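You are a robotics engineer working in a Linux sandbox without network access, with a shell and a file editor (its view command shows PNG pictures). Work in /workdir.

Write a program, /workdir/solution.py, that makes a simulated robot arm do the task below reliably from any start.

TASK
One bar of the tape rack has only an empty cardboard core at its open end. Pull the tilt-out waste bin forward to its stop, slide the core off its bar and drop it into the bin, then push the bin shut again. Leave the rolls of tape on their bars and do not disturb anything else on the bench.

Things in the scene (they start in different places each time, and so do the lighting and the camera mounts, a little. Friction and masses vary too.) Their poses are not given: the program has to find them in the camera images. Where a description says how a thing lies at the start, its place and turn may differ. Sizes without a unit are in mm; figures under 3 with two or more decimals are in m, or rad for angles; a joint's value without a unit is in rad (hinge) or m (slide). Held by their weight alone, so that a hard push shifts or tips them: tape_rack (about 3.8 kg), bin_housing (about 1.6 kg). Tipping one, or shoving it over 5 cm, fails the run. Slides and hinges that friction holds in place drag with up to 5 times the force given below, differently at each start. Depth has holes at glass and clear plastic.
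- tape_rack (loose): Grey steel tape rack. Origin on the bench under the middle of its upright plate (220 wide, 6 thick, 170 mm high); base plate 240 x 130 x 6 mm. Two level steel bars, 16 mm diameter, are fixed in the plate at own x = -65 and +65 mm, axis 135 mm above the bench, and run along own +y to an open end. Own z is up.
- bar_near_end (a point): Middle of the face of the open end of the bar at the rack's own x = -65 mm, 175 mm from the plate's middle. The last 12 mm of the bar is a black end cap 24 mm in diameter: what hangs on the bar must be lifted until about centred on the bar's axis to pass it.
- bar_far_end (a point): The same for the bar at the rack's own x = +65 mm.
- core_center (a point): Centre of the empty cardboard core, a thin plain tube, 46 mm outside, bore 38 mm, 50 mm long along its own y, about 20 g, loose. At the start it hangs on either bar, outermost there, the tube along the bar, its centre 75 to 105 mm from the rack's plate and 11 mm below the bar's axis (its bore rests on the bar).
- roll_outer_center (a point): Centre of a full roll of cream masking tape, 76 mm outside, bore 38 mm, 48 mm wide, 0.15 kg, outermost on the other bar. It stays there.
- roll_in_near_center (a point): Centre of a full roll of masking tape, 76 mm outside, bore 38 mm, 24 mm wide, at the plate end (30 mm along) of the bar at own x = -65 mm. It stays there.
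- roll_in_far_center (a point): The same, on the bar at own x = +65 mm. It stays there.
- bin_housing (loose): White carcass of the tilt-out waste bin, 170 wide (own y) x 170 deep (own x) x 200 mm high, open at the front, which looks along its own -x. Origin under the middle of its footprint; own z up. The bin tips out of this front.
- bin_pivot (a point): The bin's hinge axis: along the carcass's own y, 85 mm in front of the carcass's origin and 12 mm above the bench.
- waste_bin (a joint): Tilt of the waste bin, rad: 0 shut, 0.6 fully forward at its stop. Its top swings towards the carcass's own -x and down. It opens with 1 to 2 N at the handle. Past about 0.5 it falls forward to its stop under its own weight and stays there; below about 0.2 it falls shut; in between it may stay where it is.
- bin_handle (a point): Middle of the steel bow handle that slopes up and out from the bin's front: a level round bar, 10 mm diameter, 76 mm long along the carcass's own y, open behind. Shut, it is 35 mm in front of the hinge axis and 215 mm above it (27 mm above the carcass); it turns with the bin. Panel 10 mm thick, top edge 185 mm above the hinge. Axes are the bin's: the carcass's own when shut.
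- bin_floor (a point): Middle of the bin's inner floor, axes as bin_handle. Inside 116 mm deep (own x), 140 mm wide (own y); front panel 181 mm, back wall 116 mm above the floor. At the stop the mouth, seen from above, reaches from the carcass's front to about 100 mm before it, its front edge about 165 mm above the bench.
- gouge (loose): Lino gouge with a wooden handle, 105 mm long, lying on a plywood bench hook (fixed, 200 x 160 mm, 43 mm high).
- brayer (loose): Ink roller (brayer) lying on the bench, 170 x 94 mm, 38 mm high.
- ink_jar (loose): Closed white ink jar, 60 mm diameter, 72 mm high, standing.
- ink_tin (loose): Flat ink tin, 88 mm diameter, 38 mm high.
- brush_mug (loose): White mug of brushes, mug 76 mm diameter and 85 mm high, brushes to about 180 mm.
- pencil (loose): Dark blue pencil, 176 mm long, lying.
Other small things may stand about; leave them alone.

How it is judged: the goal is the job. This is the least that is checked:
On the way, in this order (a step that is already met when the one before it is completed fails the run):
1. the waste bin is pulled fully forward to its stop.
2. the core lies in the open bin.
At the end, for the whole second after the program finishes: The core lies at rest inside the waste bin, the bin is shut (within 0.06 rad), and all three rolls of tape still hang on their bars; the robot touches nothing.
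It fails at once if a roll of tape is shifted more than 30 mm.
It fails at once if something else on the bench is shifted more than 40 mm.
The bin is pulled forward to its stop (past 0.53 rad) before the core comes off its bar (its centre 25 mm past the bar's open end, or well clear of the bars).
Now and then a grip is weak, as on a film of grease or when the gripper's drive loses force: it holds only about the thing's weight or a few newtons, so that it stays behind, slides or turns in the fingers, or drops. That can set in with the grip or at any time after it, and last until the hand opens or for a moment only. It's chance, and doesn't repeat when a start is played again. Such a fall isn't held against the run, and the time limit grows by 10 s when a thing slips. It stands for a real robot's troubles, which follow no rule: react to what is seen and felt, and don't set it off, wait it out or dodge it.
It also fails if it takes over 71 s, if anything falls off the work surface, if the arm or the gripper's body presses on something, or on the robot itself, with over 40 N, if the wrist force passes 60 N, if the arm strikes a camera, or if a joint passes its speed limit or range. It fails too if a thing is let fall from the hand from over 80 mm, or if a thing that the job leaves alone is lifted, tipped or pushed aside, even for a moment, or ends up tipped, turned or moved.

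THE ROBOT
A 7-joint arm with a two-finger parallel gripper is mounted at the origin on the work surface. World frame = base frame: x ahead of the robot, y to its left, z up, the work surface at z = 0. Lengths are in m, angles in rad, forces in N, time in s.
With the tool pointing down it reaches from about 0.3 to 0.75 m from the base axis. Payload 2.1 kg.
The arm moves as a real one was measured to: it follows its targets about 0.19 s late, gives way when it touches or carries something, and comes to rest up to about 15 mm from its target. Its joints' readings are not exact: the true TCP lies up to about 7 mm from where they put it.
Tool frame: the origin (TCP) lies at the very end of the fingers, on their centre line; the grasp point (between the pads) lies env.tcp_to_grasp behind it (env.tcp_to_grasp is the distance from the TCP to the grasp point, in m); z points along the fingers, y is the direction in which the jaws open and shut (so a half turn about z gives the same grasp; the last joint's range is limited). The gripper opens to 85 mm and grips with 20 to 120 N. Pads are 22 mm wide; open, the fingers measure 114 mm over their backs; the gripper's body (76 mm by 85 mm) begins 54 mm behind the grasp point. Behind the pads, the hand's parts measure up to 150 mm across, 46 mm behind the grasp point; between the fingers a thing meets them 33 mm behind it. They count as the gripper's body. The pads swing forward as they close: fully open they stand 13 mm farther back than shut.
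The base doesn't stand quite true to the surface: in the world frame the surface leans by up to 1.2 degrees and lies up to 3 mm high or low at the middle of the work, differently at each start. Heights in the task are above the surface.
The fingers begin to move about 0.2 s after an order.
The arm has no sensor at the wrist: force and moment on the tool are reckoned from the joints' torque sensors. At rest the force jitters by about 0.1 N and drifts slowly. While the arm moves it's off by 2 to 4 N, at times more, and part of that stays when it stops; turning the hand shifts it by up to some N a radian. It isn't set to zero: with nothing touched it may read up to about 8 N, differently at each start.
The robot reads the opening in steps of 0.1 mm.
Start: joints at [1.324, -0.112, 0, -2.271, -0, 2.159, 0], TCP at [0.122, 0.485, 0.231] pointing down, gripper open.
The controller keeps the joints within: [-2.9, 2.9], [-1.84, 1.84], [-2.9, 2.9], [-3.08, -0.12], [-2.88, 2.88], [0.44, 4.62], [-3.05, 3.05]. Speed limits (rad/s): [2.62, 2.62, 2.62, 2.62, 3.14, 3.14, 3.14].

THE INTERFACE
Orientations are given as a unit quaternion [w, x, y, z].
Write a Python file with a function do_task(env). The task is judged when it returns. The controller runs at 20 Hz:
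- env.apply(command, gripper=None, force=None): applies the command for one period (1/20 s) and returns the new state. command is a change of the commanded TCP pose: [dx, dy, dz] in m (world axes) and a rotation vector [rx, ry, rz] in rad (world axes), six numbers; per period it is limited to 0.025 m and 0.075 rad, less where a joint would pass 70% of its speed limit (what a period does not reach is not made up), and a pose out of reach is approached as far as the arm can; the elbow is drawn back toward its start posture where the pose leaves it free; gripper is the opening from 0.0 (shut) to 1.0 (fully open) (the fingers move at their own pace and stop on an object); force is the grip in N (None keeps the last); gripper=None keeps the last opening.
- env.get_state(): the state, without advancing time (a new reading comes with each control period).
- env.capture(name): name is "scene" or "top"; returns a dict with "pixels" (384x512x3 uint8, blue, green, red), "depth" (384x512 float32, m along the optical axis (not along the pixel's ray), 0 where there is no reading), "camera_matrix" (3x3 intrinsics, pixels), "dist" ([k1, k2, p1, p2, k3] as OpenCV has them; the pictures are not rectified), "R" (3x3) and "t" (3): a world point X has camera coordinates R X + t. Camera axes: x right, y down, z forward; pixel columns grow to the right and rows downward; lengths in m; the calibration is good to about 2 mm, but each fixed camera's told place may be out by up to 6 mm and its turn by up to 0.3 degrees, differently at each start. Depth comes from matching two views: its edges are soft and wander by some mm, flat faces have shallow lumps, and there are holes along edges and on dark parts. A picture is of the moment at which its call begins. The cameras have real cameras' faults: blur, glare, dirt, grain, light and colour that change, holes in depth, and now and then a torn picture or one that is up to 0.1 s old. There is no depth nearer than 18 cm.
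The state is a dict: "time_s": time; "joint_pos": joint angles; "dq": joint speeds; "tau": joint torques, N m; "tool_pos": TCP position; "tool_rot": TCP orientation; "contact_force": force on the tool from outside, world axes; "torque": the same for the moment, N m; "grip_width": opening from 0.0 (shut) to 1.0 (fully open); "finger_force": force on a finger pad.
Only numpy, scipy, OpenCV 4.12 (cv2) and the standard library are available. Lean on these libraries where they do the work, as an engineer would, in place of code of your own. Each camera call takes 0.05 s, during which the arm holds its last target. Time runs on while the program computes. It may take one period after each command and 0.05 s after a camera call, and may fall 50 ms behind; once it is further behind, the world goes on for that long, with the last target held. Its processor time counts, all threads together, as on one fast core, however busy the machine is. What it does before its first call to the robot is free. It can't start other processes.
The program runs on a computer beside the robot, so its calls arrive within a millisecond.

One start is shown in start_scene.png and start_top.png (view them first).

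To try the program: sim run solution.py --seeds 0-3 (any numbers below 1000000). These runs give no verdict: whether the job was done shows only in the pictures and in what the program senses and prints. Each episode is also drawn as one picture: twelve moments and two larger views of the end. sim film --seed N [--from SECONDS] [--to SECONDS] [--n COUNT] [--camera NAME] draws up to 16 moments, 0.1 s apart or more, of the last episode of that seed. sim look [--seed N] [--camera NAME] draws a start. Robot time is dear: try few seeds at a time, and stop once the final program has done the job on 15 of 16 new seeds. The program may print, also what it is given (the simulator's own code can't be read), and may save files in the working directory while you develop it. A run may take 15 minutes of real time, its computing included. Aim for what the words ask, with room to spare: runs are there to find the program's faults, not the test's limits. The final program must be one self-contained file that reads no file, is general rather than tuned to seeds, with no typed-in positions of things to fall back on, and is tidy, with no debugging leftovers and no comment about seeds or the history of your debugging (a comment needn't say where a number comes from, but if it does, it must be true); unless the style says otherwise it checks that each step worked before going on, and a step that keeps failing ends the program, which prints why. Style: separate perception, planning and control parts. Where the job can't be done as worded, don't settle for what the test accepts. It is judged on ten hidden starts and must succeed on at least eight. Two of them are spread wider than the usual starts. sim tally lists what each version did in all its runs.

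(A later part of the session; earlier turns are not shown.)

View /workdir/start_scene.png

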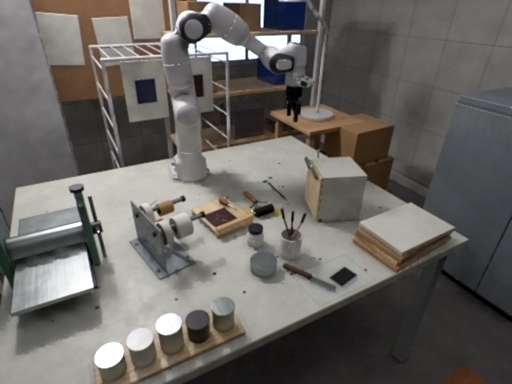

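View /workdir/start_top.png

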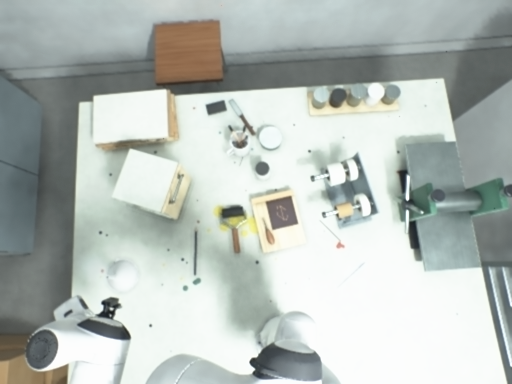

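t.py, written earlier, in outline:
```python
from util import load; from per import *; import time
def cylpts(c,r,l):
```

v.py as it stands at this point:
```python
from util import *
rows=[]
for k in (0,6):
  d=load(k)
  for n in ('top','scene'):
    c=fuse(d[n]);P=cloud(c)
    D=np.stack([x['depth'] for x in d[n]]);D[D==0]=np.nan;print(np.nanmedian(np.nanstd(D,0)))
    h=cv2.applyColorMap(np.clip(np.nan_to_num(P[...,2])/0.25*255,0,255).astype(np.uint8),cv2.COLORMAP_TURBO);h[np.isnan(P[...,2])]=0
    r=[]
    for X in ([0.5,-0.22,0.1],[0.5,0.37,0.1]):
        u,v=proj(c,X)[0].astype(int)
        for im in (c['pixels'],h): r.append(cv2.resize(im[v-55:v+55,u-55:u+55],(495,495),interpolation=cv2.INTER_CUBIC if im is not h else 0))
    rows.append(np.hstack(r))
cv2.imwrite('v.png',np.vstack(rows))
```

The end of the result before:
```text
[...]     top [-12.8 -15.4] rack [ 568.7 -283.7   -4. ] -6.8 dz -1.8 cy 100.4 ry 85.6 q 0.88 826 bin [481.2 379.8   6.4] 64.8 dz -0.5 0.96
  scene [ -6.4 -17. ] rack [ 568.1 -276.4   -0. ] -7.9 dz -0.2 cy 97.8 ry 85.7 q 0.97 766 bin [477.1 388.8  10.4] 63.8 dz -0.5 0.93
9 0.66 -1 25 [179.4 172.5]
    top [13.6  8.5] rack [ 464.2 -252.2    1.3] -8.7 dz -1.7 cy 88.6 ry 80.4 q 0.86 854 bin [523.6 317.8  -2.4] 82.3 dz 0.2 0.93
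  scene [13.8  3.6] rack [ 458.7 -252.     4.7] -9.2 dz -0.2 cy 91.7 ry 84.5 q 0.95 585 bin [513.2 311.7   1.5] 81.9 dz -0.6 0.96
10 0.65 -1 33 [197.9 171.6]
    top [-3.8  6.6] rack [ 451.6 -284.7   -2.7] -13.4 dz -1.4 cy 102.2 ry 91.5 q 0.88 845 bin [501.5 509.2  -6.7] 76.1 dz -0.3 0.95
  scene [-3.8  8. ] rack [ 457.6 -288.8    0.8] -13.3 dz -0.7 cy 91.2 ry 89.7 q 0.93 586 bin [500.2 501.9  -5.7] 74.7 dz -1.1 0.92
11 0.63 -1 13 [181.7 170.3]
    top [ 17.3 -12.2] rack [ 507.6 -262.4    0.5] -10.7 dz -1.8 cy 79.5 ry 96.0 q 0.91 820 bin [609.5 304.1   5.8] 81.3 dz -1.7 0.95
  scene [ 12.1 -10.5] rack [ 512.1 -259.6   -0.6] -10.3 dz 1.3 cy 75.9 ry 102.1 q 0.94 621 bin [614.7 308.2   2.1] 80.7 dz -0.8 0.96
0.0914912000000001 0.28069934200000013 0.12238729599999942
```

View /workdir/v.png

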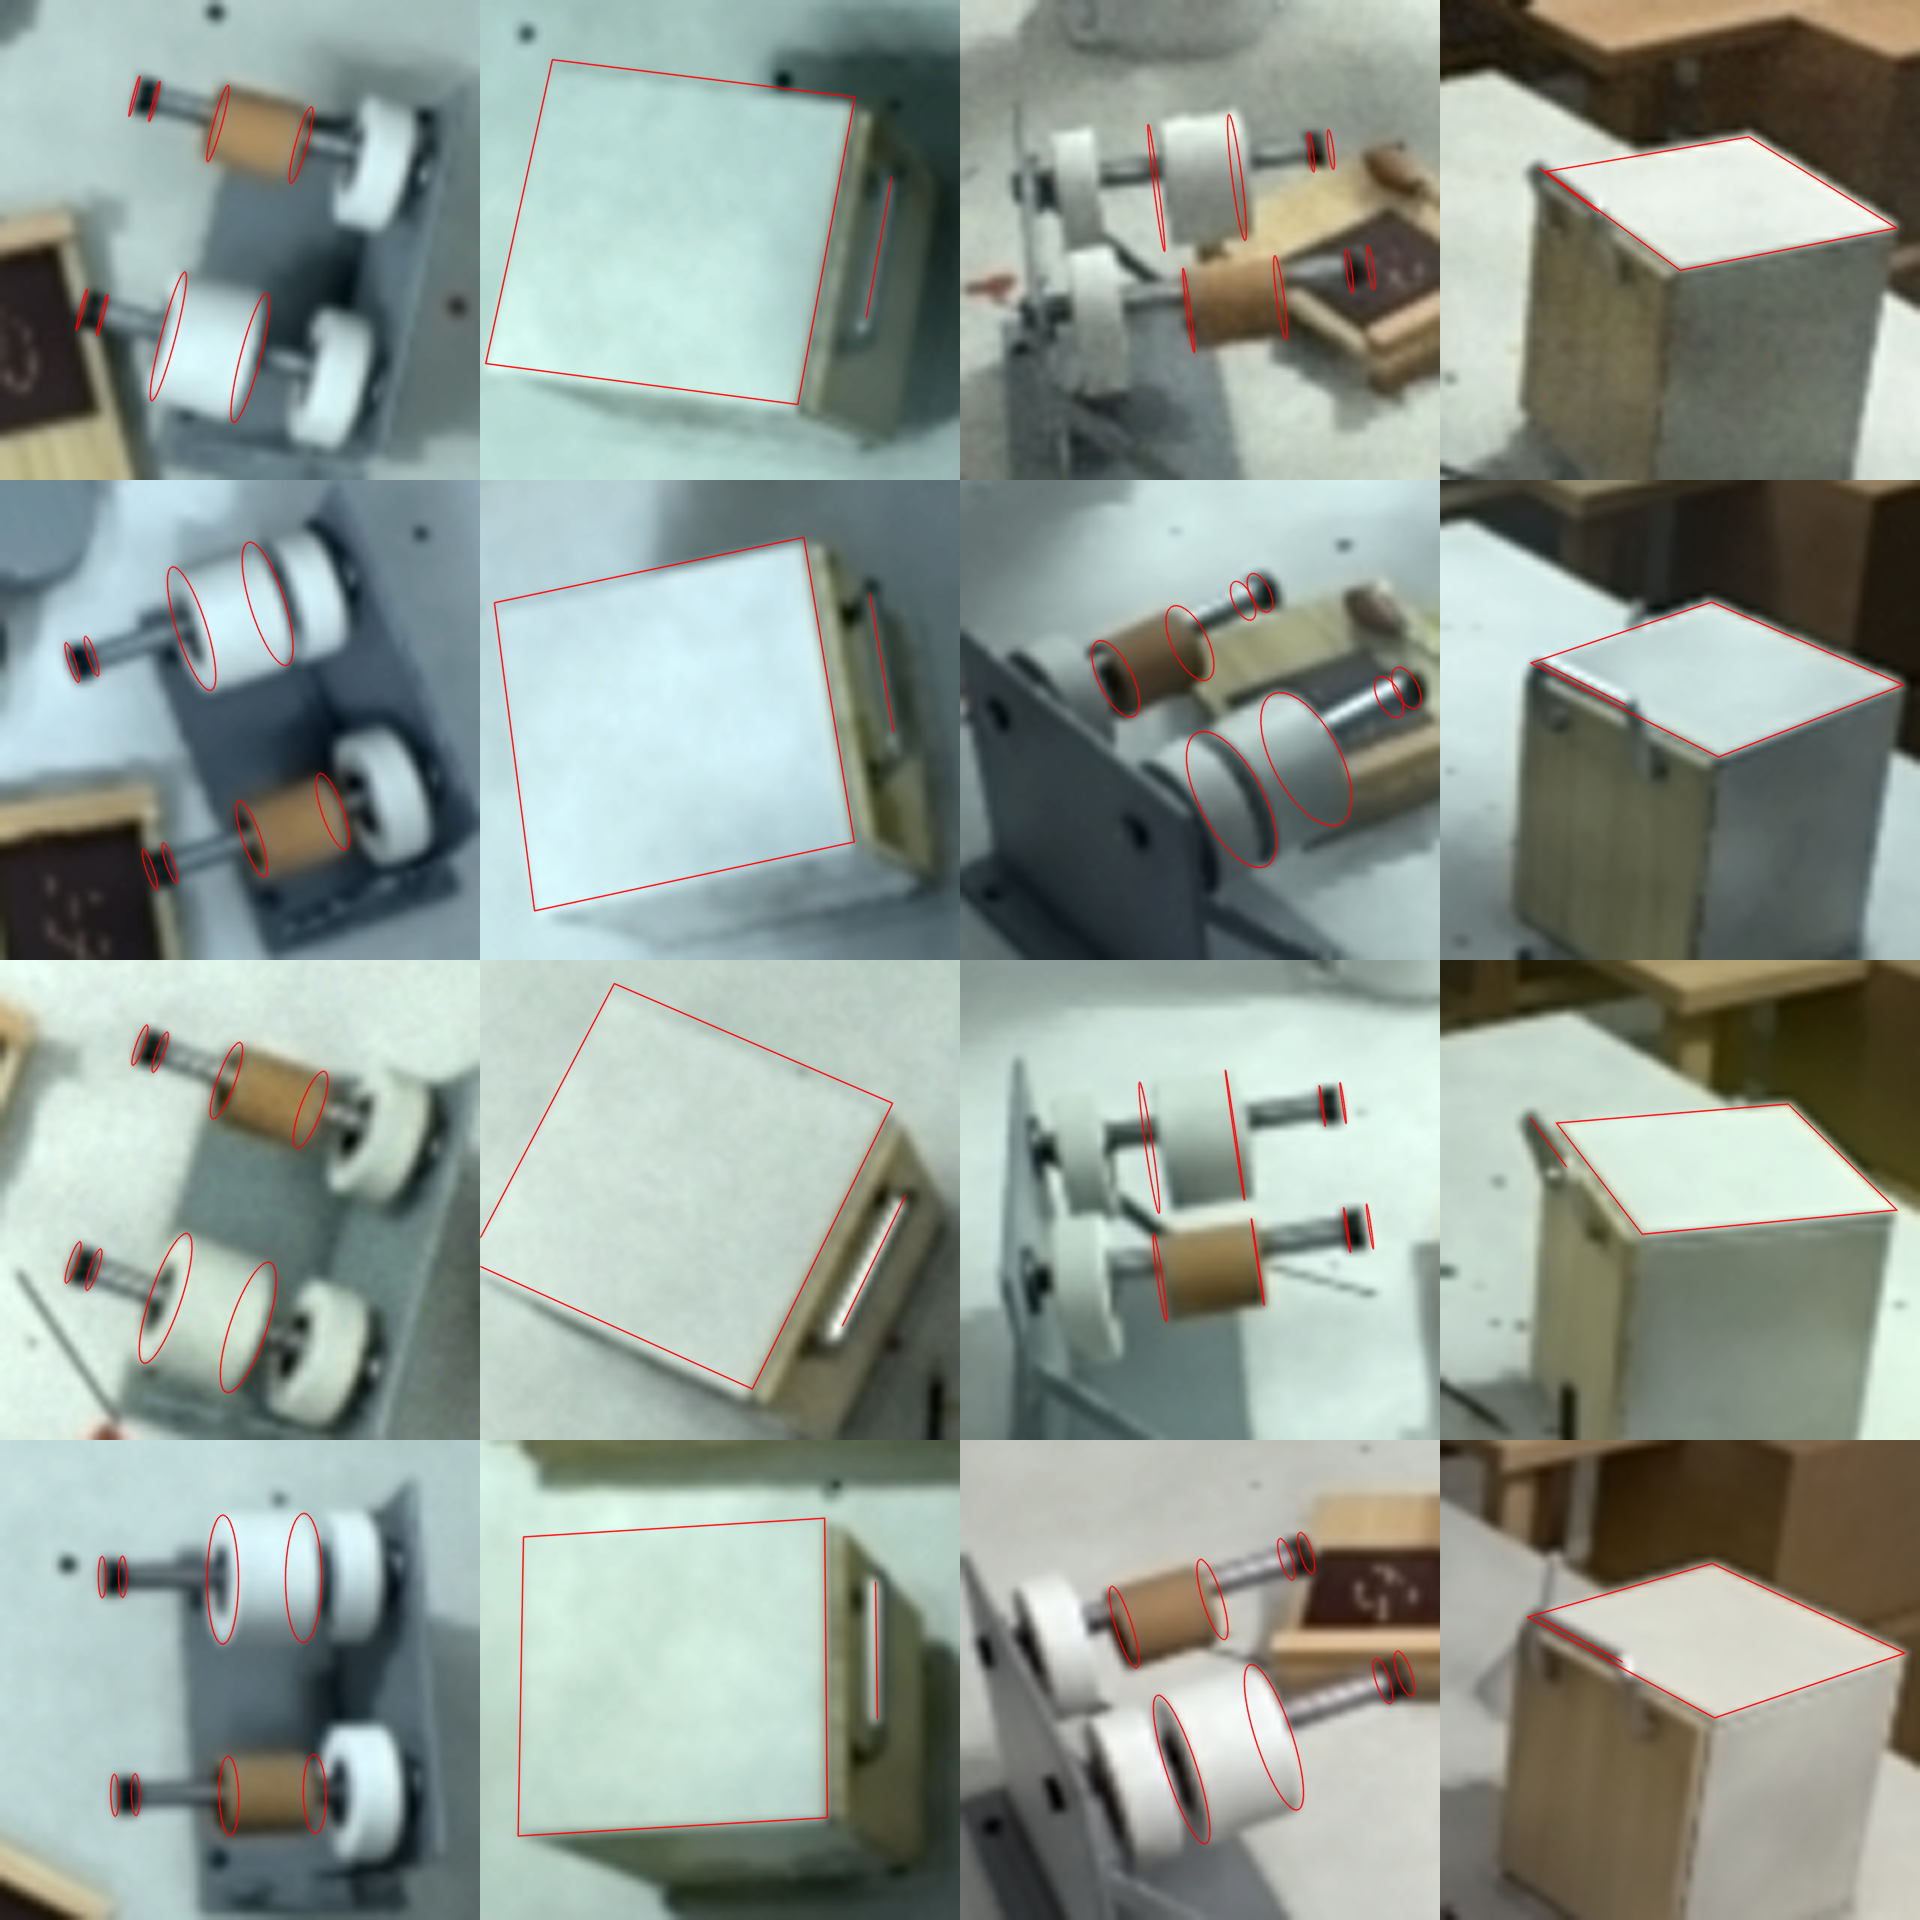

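```bash
cd /workdir; cat > ex1_body.py <<'E'
import pickle,os
def qR(q): return Rotation.from_quat(q,scalar_first=True).as_matrix()
def rv(R): return Rotation.from_matrix(R).as_rotvec()
def do_task(env):
    log=[]; shots={}
    s=env.get_state(); cp=s['tool_pos'].copy(); cR=qR(s['tool_rot'])
    def step(p,R,g=None):
        nonlocal cp,cR
        s=env.apply(np.r_[p-cp,rv(R@cR.T)],gripper=g); cp,cR=p.copy(),R.copy(); log.append((s,cp,cR)); return s
    def move(p,R,T,g=None,hold=0.0):
        p0,R0=cp.copy(),cR.copy(); w=rv(R@R0.T); n=int(T*20)
        for i in range(1,n+1):
            u=i/n;u=u*u*(3-2*u); step(p0+(p-p0)*u,rot(w,u)@R0,g)
        for i in range(int(hold*20)): step(p,R,g)
    def snap(name,n=3):
        shots[name]={'state':env.get_state(),**{c:[env.capture(c) for i in range(n)] for c in CAMERAS}}
    snap('start',5)
    V={n:View(shots['start'][n]) for n in CAMERAS}; B={n:fit_bench(V[n]) for n in CAMERAS}
    H=height_map(V['top'],B['top']); sc,xy,yaw,side=search_rack(H); bxy,byaw,_,_=search_bin(H)
    f,cy,ry,_,_=fit_rack(V['top'],B['top'],xy,yaw,side); b,_,_=fit_bin(V['top'],B['top'],bxy,byaw)
    print('t',env.get_state()['time_s'])
    move(cp+[0,0,.08],cR,0.6,0.35)
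    def tool(z,y): return np.c_[np.cross(y,z),y,z]
    Rh=b.R@rot([0,-1,0],0.15)@tool(-UP,np.array([-1.,0,0])); print(Rh)
    h=b.to_world(HINGE+HANDLE)
    move(h+[0,0,.07],Rh,1.8,hold=.5); move(h+[0,0,.04],Rh,.5,hold=1.0); snap('handle')
    for d in ([.003,0,0],[.006,0,0],[.006,.004,0],[0,0,.004]): move(h+[0,0,.04]+d,Rh,.2,hold=.6)
    c=f.to_world([side*BAR_X,cy,.124])
    Rc=f.R@tool(-UP,np.array([1.,0,0])); print(Rc)
    move(h+[0,0,.07],Rh,.5)
    move(c+[0,0,.15],Rc,2.5,0.85,hold=.3); move(c+[0,0,.05],Rc,.8,hold=1); snap('core')
    move(c+[0,0,.05],Rc,.1,0.0,hold=1.2); snap('core_shut')
    pickle.dump((log,shots),open('/workdir/data/e%d.pkl'%len([x for x in os.listdir('/workdir/data') if x[0]=='e']),'wb'))
E
cat per.py ex1_body.py > ex1.py; sim run ex1.py --seeds 3-4; ls pics
cat > v.py <<'E'
from t import *; import pickle
rows=[]
for k in (0,1):
    log,sh=pickle.load(open(f'data/e{k}.pkl','rb'))
    for n in CAMERAS:
        r=[]
        for nm in ('handle','core','core_shut'):
            v=View(sh[nm][n]); X=sh[nm]['state']['tool_pos']+[0,0,.06]
            u0=np.maximum((v.project(X)[0]-55).astype(int),0); sl=np.s_[u0[1]:u0[1]+110,u0[0]:u0[0]+110]
            dd=np.median((X@v.R.T+v.t)[2]); h=cv2.applyColorMap(np.clip((v.depth-dd+.12)/.24*255,0,255).astype(np.uint8),cv2.COLORMAP_TURBO);h[~v.valid]=255
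            r+=[cv2.resize(v.bgr[sl],(330,330),interpolation=cv2.INTER_CUBIC),cv2.resize(h[sl],(330,330),interpolation=0)]
        rows.append(np.hstack(r))
cv2.imwrite('v.png',np.vstack(rows))
for s,p,R in log[::3]: print('%.2f'%s['time_s'],p*1e3,(s['tool_pos']-p)*1e3,np.degrees(Rotation.from_matrix(Rotation.from_quat(s['tool_rot'],scalar_first=True).as_matrix()@R.T).as_rotvec()),s['contact_force'],'%.2f'%s['grip_width'],s['joint_pos'][6].round(2))
E
python3 v.py
```

View /workdir/v.png

```text
seed 3: ran (17.07 s, 0.38 s of it while the program computed)
  peaks (forces smoothed over 0.04 s; joint_speed as a share of its limit): {'wrist_N': 1.41, 'joint_speed': 0.47}
  printed:
    t 0.875
    [[ 0.99765405  0.06805738  0.00738801]
     [ 0.06617678 -0.98641089  0.15038016]
     [ 0.0175221  -0.14953846 -0.98860064]]
    [[-3.56886778e-02  9.99210152e-01  1.74754217e-02]
     [ 9.99362738e-01  3.56716689e-02  1.28415163e-03]
     [ 6.59759891e-04  1.75101150e-02 -9.99846469e-01]]
seed 4: ran (17.12 s, 0.42 s of it while the program computed)
  peaks (forces smoothed over 0.04 s; joint_speed as a share of its limit): {'wrist_N': 1.46, 'joint_speed': 0.46}
  printed:
    t 0.9167
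    [[ 0.9871326  -0.15953143  0.01090646]
     [-0.15941271 -0.97646767  0.14525314]
     [-0.01252264 -0.14512274 -0.98933441]]
    [[ 0.24372522  0.96975644 -0.01305609]
     [ 0.96982922 -0.24377447 -0.0022994 ]
     [-0.0054126  -0.01210175 -0.99991212]]
seed 3 drawn, picture: /workdir/pics/film_14_3.png
seed 4 drawn, picture: /workdir/pics/film_14_4.png
2 run
film_14_3.png
film_14_4.png
0.97 [122.8 485.1 233.8] [ 0.  -0.  -1.6] [-0. -0. -0.] [-2.9 -0.7 -0.7] 1.00 0.0
1.12 [122.8 485.1 252.9] [  0.1   0.2 -20.5] [ 0. -0. -0.] [-3.4 -1.4 -1.4] 1.00 -0.0
1.27 [122.8 485.1 282.1] [  0.6   2.1 -41. ] [ 0.3 -0.1 -0. ] [-1.8 -0.5 -3.4] 0.78 0.0
1.42 [122.8 485.1 306.3] [  0.8   2.9 -40. ] [ 0.2 -0.1 -0. ] [-1.4 -0.4 -1.3] 0.52 0.0
1.57 [123.7 484.9 312.1] [  0.    3.7 -15.6] [ 0.6 -0.2  0.2] [-3.4 -0.5 -1.4] 0.35 -0.0
1.72 [135.5 480.7 311.5] [-11.    7.8   1.2] [ 1.  -0.5  2.8] [-2.9 -1.1 -1.7] 0.35 -0.0
1.87 [159.3 472.4 310.2] [-26.2  13.5   3.4] [ 0.6 -0.9  6.6] [-4.5  0.3 -1.4] 0.35 0.01
2.02 [192.5 460.8 308.4] [-37.   17.7   4.2] [-0.2 -1.1  9.6] [-3.8  0.3 -0.5] 0.35 0.04
2.17 [232.6 446.8 306.1] [-43.2  18.1   4.6] [-1.1 -1.3 11.9] [-4.6  2.   0.6] 0.35 0.09
2.32 [277.  431.3 303.7] [-47.5  15.4   6.1] [-1.8 -1.3 13.5] [-5.6  1.9  0.6] 0.35 0.15
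2.47 [323.  415.2 301.2] [-50.8  12.8   7.1] [-1.9 -1.4 14.3] [-4.2  1.7 -0.5] 0.35 0.22
2.62 [368.3 399.4 298.7] [-53.3   8.8   5.3] [-1.7 -1.4 14.3] [-3.9  2.3 -0.3] 0.35 0.3
2.77 [410.  384.8 296.4] [-52.9   5.1   4.5] [-1.6 -1.3 13.6] [-4.1  2.6 -0.4] 0.35 0.38
2.92 [445.8 372.3 294.4] [-48.5   2.1   4.6] [-1.4 -1.1 12.1] [-3.4  2.7 -1.1] 0.35 0.46
3.07 [473.1 362.8 292.9] [-40.2  -1.3   4.1] [-1.2 -0.9  9.8] [-3.   2.5 -0.4] 0.35 0.53
3.22 [489.2 357.2 292. ] [-27.9  -5.2   2.8] [-1.1 -0.6  6.9] [-1.8  3.2  0.4] 0.35 0.58
3.37 [492.5 356.  291.9] [-11.9  -9.4   0.9] [-0.9 -0.3  3.3] [-1.   3.3  0.8] 0.35 0.62
3.52 [492.5 356.  291.9] [ -3.4 -10.6  -0.7] [-0.9 -0.2  1.6] [-0.9  2.9  0.2] 0.35 0.64
3.67 [492.5 356.  291.9] [-2.6 -8.7 -0.8] [-0.9 -0.2  1.2] [-0.4  2.7 -0.1] 0.35 0.65
3.82 [492.5 356.  291.9] [-3.3 -7.  -0.4] [-0.8 -0.2  1.1] [-0.5  2.6  0.1] 0.35 0.65
3.97 [492.5 356.  285.4] [-3.4 -6.7  6.1] [-0.7 -0.1  1.1] [-0.5  2.6  0. ] 0.35 0.66
4.12 [492.5 356.  272.4] [-2.9 -6.9 17.1] [-0.8 -0.   1. ] [-1.1  2.8  1.4] 0.35 0.66
4.27 [492.5 356.  262.7] [-0.7 -5.9 18.3] [-0.9 -0.1  0.9] [-1.   2.2  1.7] 0.35 0.66
4.42 [492.5 356.  261.9] [ 0.1 -5.4  6.7] [-1.1 -0.   0.8] [-1.4  3.   1. ] 0.35 0.66
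4.57 [492.5 356.  261.9] [ 0.1 -5.3  0.7] [-1.3  0.2  0.8] [-1.3  2.9  0.8] 0.35 0.66
4.72 [492.5 356.  261.9] [ 0.2 -5.2  0.5] [-1.2  0.2  0.7] [-1.7  3.   1.2] 0.35 0.66
4.87 [492.5 356.  261.9] [ 0.3 -5.2  0.5] [-1.1  0.2  0.7] [-1.3  3.   1.2] 0.35 0.66
5.02 [492.5 356.  261.9] [ 0.3 -5.   0.4] [-1.1  0.2  0.7] [-1.3  3.   1.2] 0.35 0.66
5.17 [492.5 356.  261.9] [ 0.2 -4.8  0.4] [-1.   0.3  0.8] [-1.2  3.   0.8] 0.35 0.66
5.32 [492.5 356.  261.9] [ 0.1 -4.6  0.4] [-1.   0.3  0.8] [-1.3  2.9  1.1] 0.35 0.66
5.77 [495.  356.  261.9] [-2.3 -4.6  0.3] [-0.9  0.3  0.8] [-1.3  3.2  0.9] 0.35 0.66
5.92 [495.5 356.  261.9] [-2.4 -5.   0.4] [-0.9  0.3  0.7] [-1.6  3.3  0.7] 0.35 0.66
6.07 [495.5 356.  261.9] [-1.9 -5.5  0.3] [-0.9  0.3  0.6] [-1.7  3.6  0.1] 0.35 0.66
6.22 [495.5 356.  261.9] [-1.9 -5.6  0.3] [-0.8  0.3  0.6] [-1.5  3.6  0.4] 0.35 0.66
6.37 [495.5 356.  261.9] [-2.  -5.3  0.3] [-0.8  0.4  0.6] [-1.9  3.1  0.7] 0.35 0.66
6.52 [497.  356.  261.9] [-3.6 -5.2  0.3] [-0.8  0.4  0.6] [-1.7  3.   0.5] 0.35 0.66
6.67 [498.5 356.  261.9] [-4.8 -5.3  0.4] [-0.7  0.4  0.6] [-1.6  2.9  0.4] 0.35 0.66
6.82 [498.5 356.  261.9] [-4.1 -6.1  0.3] [-0.7  0.4  0.5] [-1.3  3.1  0.1] 0.35 0.66
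6.97 [498.5 356.  261.9] [-4.1 -6.2  0.3] [-0.7  0.4  0.5] [-1.3  3.   0.2] 0.35 0.66
7.12 [498.5 356.  261.9] [-4.1 -6.1  0.3] [-0.6  0.4  0.5] [-1.2  2.8  0.3] 0.35 0.66
7.27 [498.5 356.6 261.9] [-4.2 -6.5  0.4] [-0.6  0.4  0.5] [-0.9  2.7  0.4] 0.35 0.66
7.42 [498.5 360.  261.9] [-4.4 -9.5  0.4] [-0.6  0.4  0.6] [-0.7  2.4  0.1] 0.35 0.66
7.57 [498.5 360.  261.9] [-5.3 -7.7  0.7] [-0.5  0.4  0.7] [-0.7  2.1 -0.4] 0.35 0.66
7.72 [498.5 360.  261.9] [-5.8 -6.4  0.9] [-0.5  0.4  0.9] [-0.8  1.7 -1.2] 0.35 0.66
7.87 [498.5 360.  261.9] [-5.7 -6.5  0.9] [-0.5  0.4  0.9] [-0.2  1.8 -1.3] 0.35 0.66
8.02 [498.5 360.  261.9] [-5.5 -6.7  0.9] [-0.5  0.4  0.8] [-0.4  2.2 -1.3] 0.35 0.66
8.17 [493.4 356.6 265.2] [-0.5 -3.3 -2.5] [-0.4  0.4  0.8] [-0.4  2.3 -1.4] 0.35 0.66
8.32 [492.5 356.  265.9] [ 0.4 -2.6 -3.1] [-0.4  0.5  0.8] [-0.3  2.8 -1.6] 0.35 0.66
8.47 [492.5 356.  265.9] [ 0.4 -2.5 -3.1] [-0.4  0.5  0.8] [-0.4  2.7 -1.3] 0.35 0.66
8.62 [492.5 356.  265.9] [ 0.4 -2.5 -3.1] [-0.4  0.5  0.8] [-0.1  2.5 -1.2] 0.35 0.66
8.77 [492.5 356.  265.9] [ 0.3 -2.5 -3.1] [-0.4  0.5  0.8] [-0.4  2.5 -1.4] 0.35 0.66
8.92 [492.5 356.  268.6] [ 0.3 -2.4 -5.8] [-0.4  0.5  0.9] [-0.2  2.5 -1.3] 0.35 0.66
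9.07 [492.5 356.  278.9] [  0.5  -2.3 -15.2] [-0.3  0.4  0.8] [-0.4  2.2 -2.1] 0.35 0.66
9.22 [492.5 356.  289.2] [  2.8  -0.5 -18.7] [ 0.1 -0.2  0.8] [-1.3  3.4 -1.3] 0.35 0.66
9.37 [492.5 355.3 291.8] [  4.2   1.8 -10.8] [ 0.5 -0.6  0.6] [-2.1  2.5 -1.5] 0.35 0.66
9.52 [492.6 345.1 291.4] [ 4.3 11.7 -3.3] [ 0.8 -0.7 -0.9] [-1.5  3.1 -0.3] 0.35 0.66
9.67 [492.9 323.9 290.6] [ 5.  27.9 -0.9] [ 0.9 -0.4 -3.5] [-0.9  4.9  0.2] 0.59 0.65
9.82 [493.3 293.3 289.5] [ 8.  43.4 -0.8] [ 1.  -0.1 -5.5] [-0.4  4.3 -0.3] 0.84 0.58
9.97 [493.8 254.9 288. ] [11.2 53.3 -1.3] [ 1.   0.  -7.2] [-0.4  4.5 -0.4] 0.85 0.47
10.12 [494.4 210.3 286.3] [13.3 59.7 -0.8] [ 1.   0.2 -8.6] [-2.3  4.  -0.3] 0.85 0.33
10.27 [495.  161.  284.4] [14.3 63.4 -0. ] [ 1.1  0.3 -9.7] [-3.   3.7  0.1] 0.85 0.15
10.42 [495.7 108.5 282.4] [14.3 65.4  0.7] [  1.1   0.2 -10.4] [-2.8  3.8  0.1] 0.85 -0.04
10.57 [496.4  54.5 280.4] [13.7 65.7  1.1] [  1.    0.1 -10.9] [-1.4  4.5 -0.3] 0.85 -0.24
10.72 [497.1   0.5 278.3] [12.5 64.5  1.2] [  1.   0. -11.] [-3.1  2.6 -1.6] 0.85 -0.45
10.87 [497.8 -52.  276.3] [11.1 61.9  1.2] [  1.   -0.2 -10.9] [-2.9  3.8 -0. ] 0.85 -0.67
11.02 [ 498.4 -101.3  274.4] [ 8.2 58.4  1.8] [  1.1  -0.4 -10.4] [-2.1  1.7 -0.4] 0.85 -0.89
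11.17 [ 499.  -145.9  272.7] [ 1.3 54.8  2.2] [ 1.3 -0.4 -9.6] [-2.3  3.  -0.1] 0.85 -1.09
11.32 [ 499.5 -184.3  271.2] [-4.6 50.   2.7] [ 1.5 -0.3 -8.5] [-2.9  2.2 -0.6] 0.85 -1.29
11.47 [ 499.9 -214.9  270.1] [-7.1 42.6  3.2] [ 1.5 -0.3 -7.1] [-1.9  0.9  0.5] 0.85 -1.46
11.62 [ 500.2 -236.1  269.3] [-8.2 32.1  2.9] [ 1.1 -0.1 -5.4] [-1.7  1.5 -0.9] 0.85 -1.59
11.77 [ 500.3 -246.3  268.9] [-8.4 18.4  2. ] [ 0.5  0.1 -3.4] [-1.2  1.2 -0.6] 0.85 -1.69
11.92 [ 500.3 -247.   268.8] [-8.2  4.7  0.7] [ 0.1  0.3 -1.6] [-1.5  0.7 -0.2] 0.85 -1.75
12.07 [ 500.3 -247.   268.8] [-6.8  1.6  0.1] [-0.1  0.4 -0.9] [-2.   1.2 -0.4] 0.85 -1.77
12.22 [ 500.3 -247.   264.6] [-5.3  3.3  4.3] [-0.1  0.4 -0.6] [-1.8  0.8 -0.5] 0.85 -1.77
12.37 [ 500.3 -247.   245.7] [-4.8  3.8 21.9] [-0.1  0.4 -0.5] [-1.8  0.7  1. ] 0.85 -1.77
12.52 [ 500.3 -247.   218.8] [-2.6  1.4 38.4] [-0.4  0.3 -0.5] [-1.2  1.1  1.7] 0.85 -1.77
12.67 [ 500.3 -247.   192. ] [-1.5 -0.2 40.5] [-0.7  0.4 -0.4] [-1.9  0.2  2.3] 0.85 -1.77
12.82 [ 500.3 -247.   173.1] [-1.8 -0.2 29.3] [-0.7  0.7 -0.3] [-1.6 -0.3  0.6] 0.85 -1.78
12.97 [ 500.3 -247.   168.8] [-2.7 -0.1  9.7] [-0.7  1.  -0.3] [-2.4 -0.6  0.6] 0.85 -1.78
13.12 [ 500.3 -247.   168.8] [-3.2 -0.3 -0.4] [-0.7  1.3 -0.3] [-2.2  0.1  1. ] 0.85 -1.78
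13.27 [ 500.3 -247.   168.8] [-2.8 -0.4 -0.9] [-0.6  1.3 -0.3] [-2.6  0.6  2.2] 0.85 -1.78
13.42 [ 500.3 -247.   168.8] [-2.7 -0.4 -1.2] [-0.5  1.2 -0.3] [-2.5  0.9  1.8] 0.85 -1.78
13.57 [ 500.3 -247.   168.8] [-2.5 -0.1 -1.4] [-0.4  1.2 -0.3] [-2.3  0.5  1.6] 0.85 -1.78
13.72 [ 500.3 -247.   168.8] [-2.3  0.2 -1.6] [-0.3  1.1 -0.3] [-2.6  0.7  1.6] 0.85 -1.78
13.87 [ 500.3 -247.   168.8] [-2.2  0.5 -1.8] [-0.2  1.1 -0.3] [-2.2  0.4  1.3] 0.85 -1.78
14.32 [ 500.3 -247.   168.8] [-2.1  0.6 -2.1] [-0.1  1.  -0.3] [-2.   0.6  1.4] 0.85 -1.78
14.47 [ 500.3 -247.   168.8] [-1.9  0.9 -2.1] [-0.   1.  -0.3] [-2.1  0.5  1.3] 0.78 -1.78
14.62 [ 500.3 -247.   168.8] [-1.8  1.2 -2.3] [ 0.   1.  -0.3] [-2.   0.4  1.5] 0.52 -1.78
14.77 [ 500.3 -247.   168.8] [-1.7  1.4 -2.4] [ 0.1  0.9 -0.3] [-2.   0.2  1.3] 0.26 -1.78
14.92 [ 500.3 -247.   168.8] [-1.6  1.5 -2.5] [ 0.2  0.9 -0.3] [-1.9  0.1  1.5] 0.01 -1.78
15.07 [ 500.3 -247.   168.8] [-1.5  1.7 -2.6] [ 0.2  0.9 -0.3] [-1.9 -0.3  1.4] 0.00 -1.78
15.22 [ 500.3 -247.   168.8] [-1.4  1.9 -2.7] [ 0.3  0.9 -0.3] [-2.1 -0.2  1.2] 0.00 -1.78
15.37 [ 500.3 -247.   168.8] [-1.4  2.  -2.8] [ 0.3  0.8 -0.3] [-1.8 -0.5  1.4] 0.00 -1.78
15.52 [ 500.3 -247.   168.8] [-1.2  2.1 -2.8] [ 0.4  0.8 -0.3] [-2.1 -0.5  1.1] 0.00 -1.78
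```

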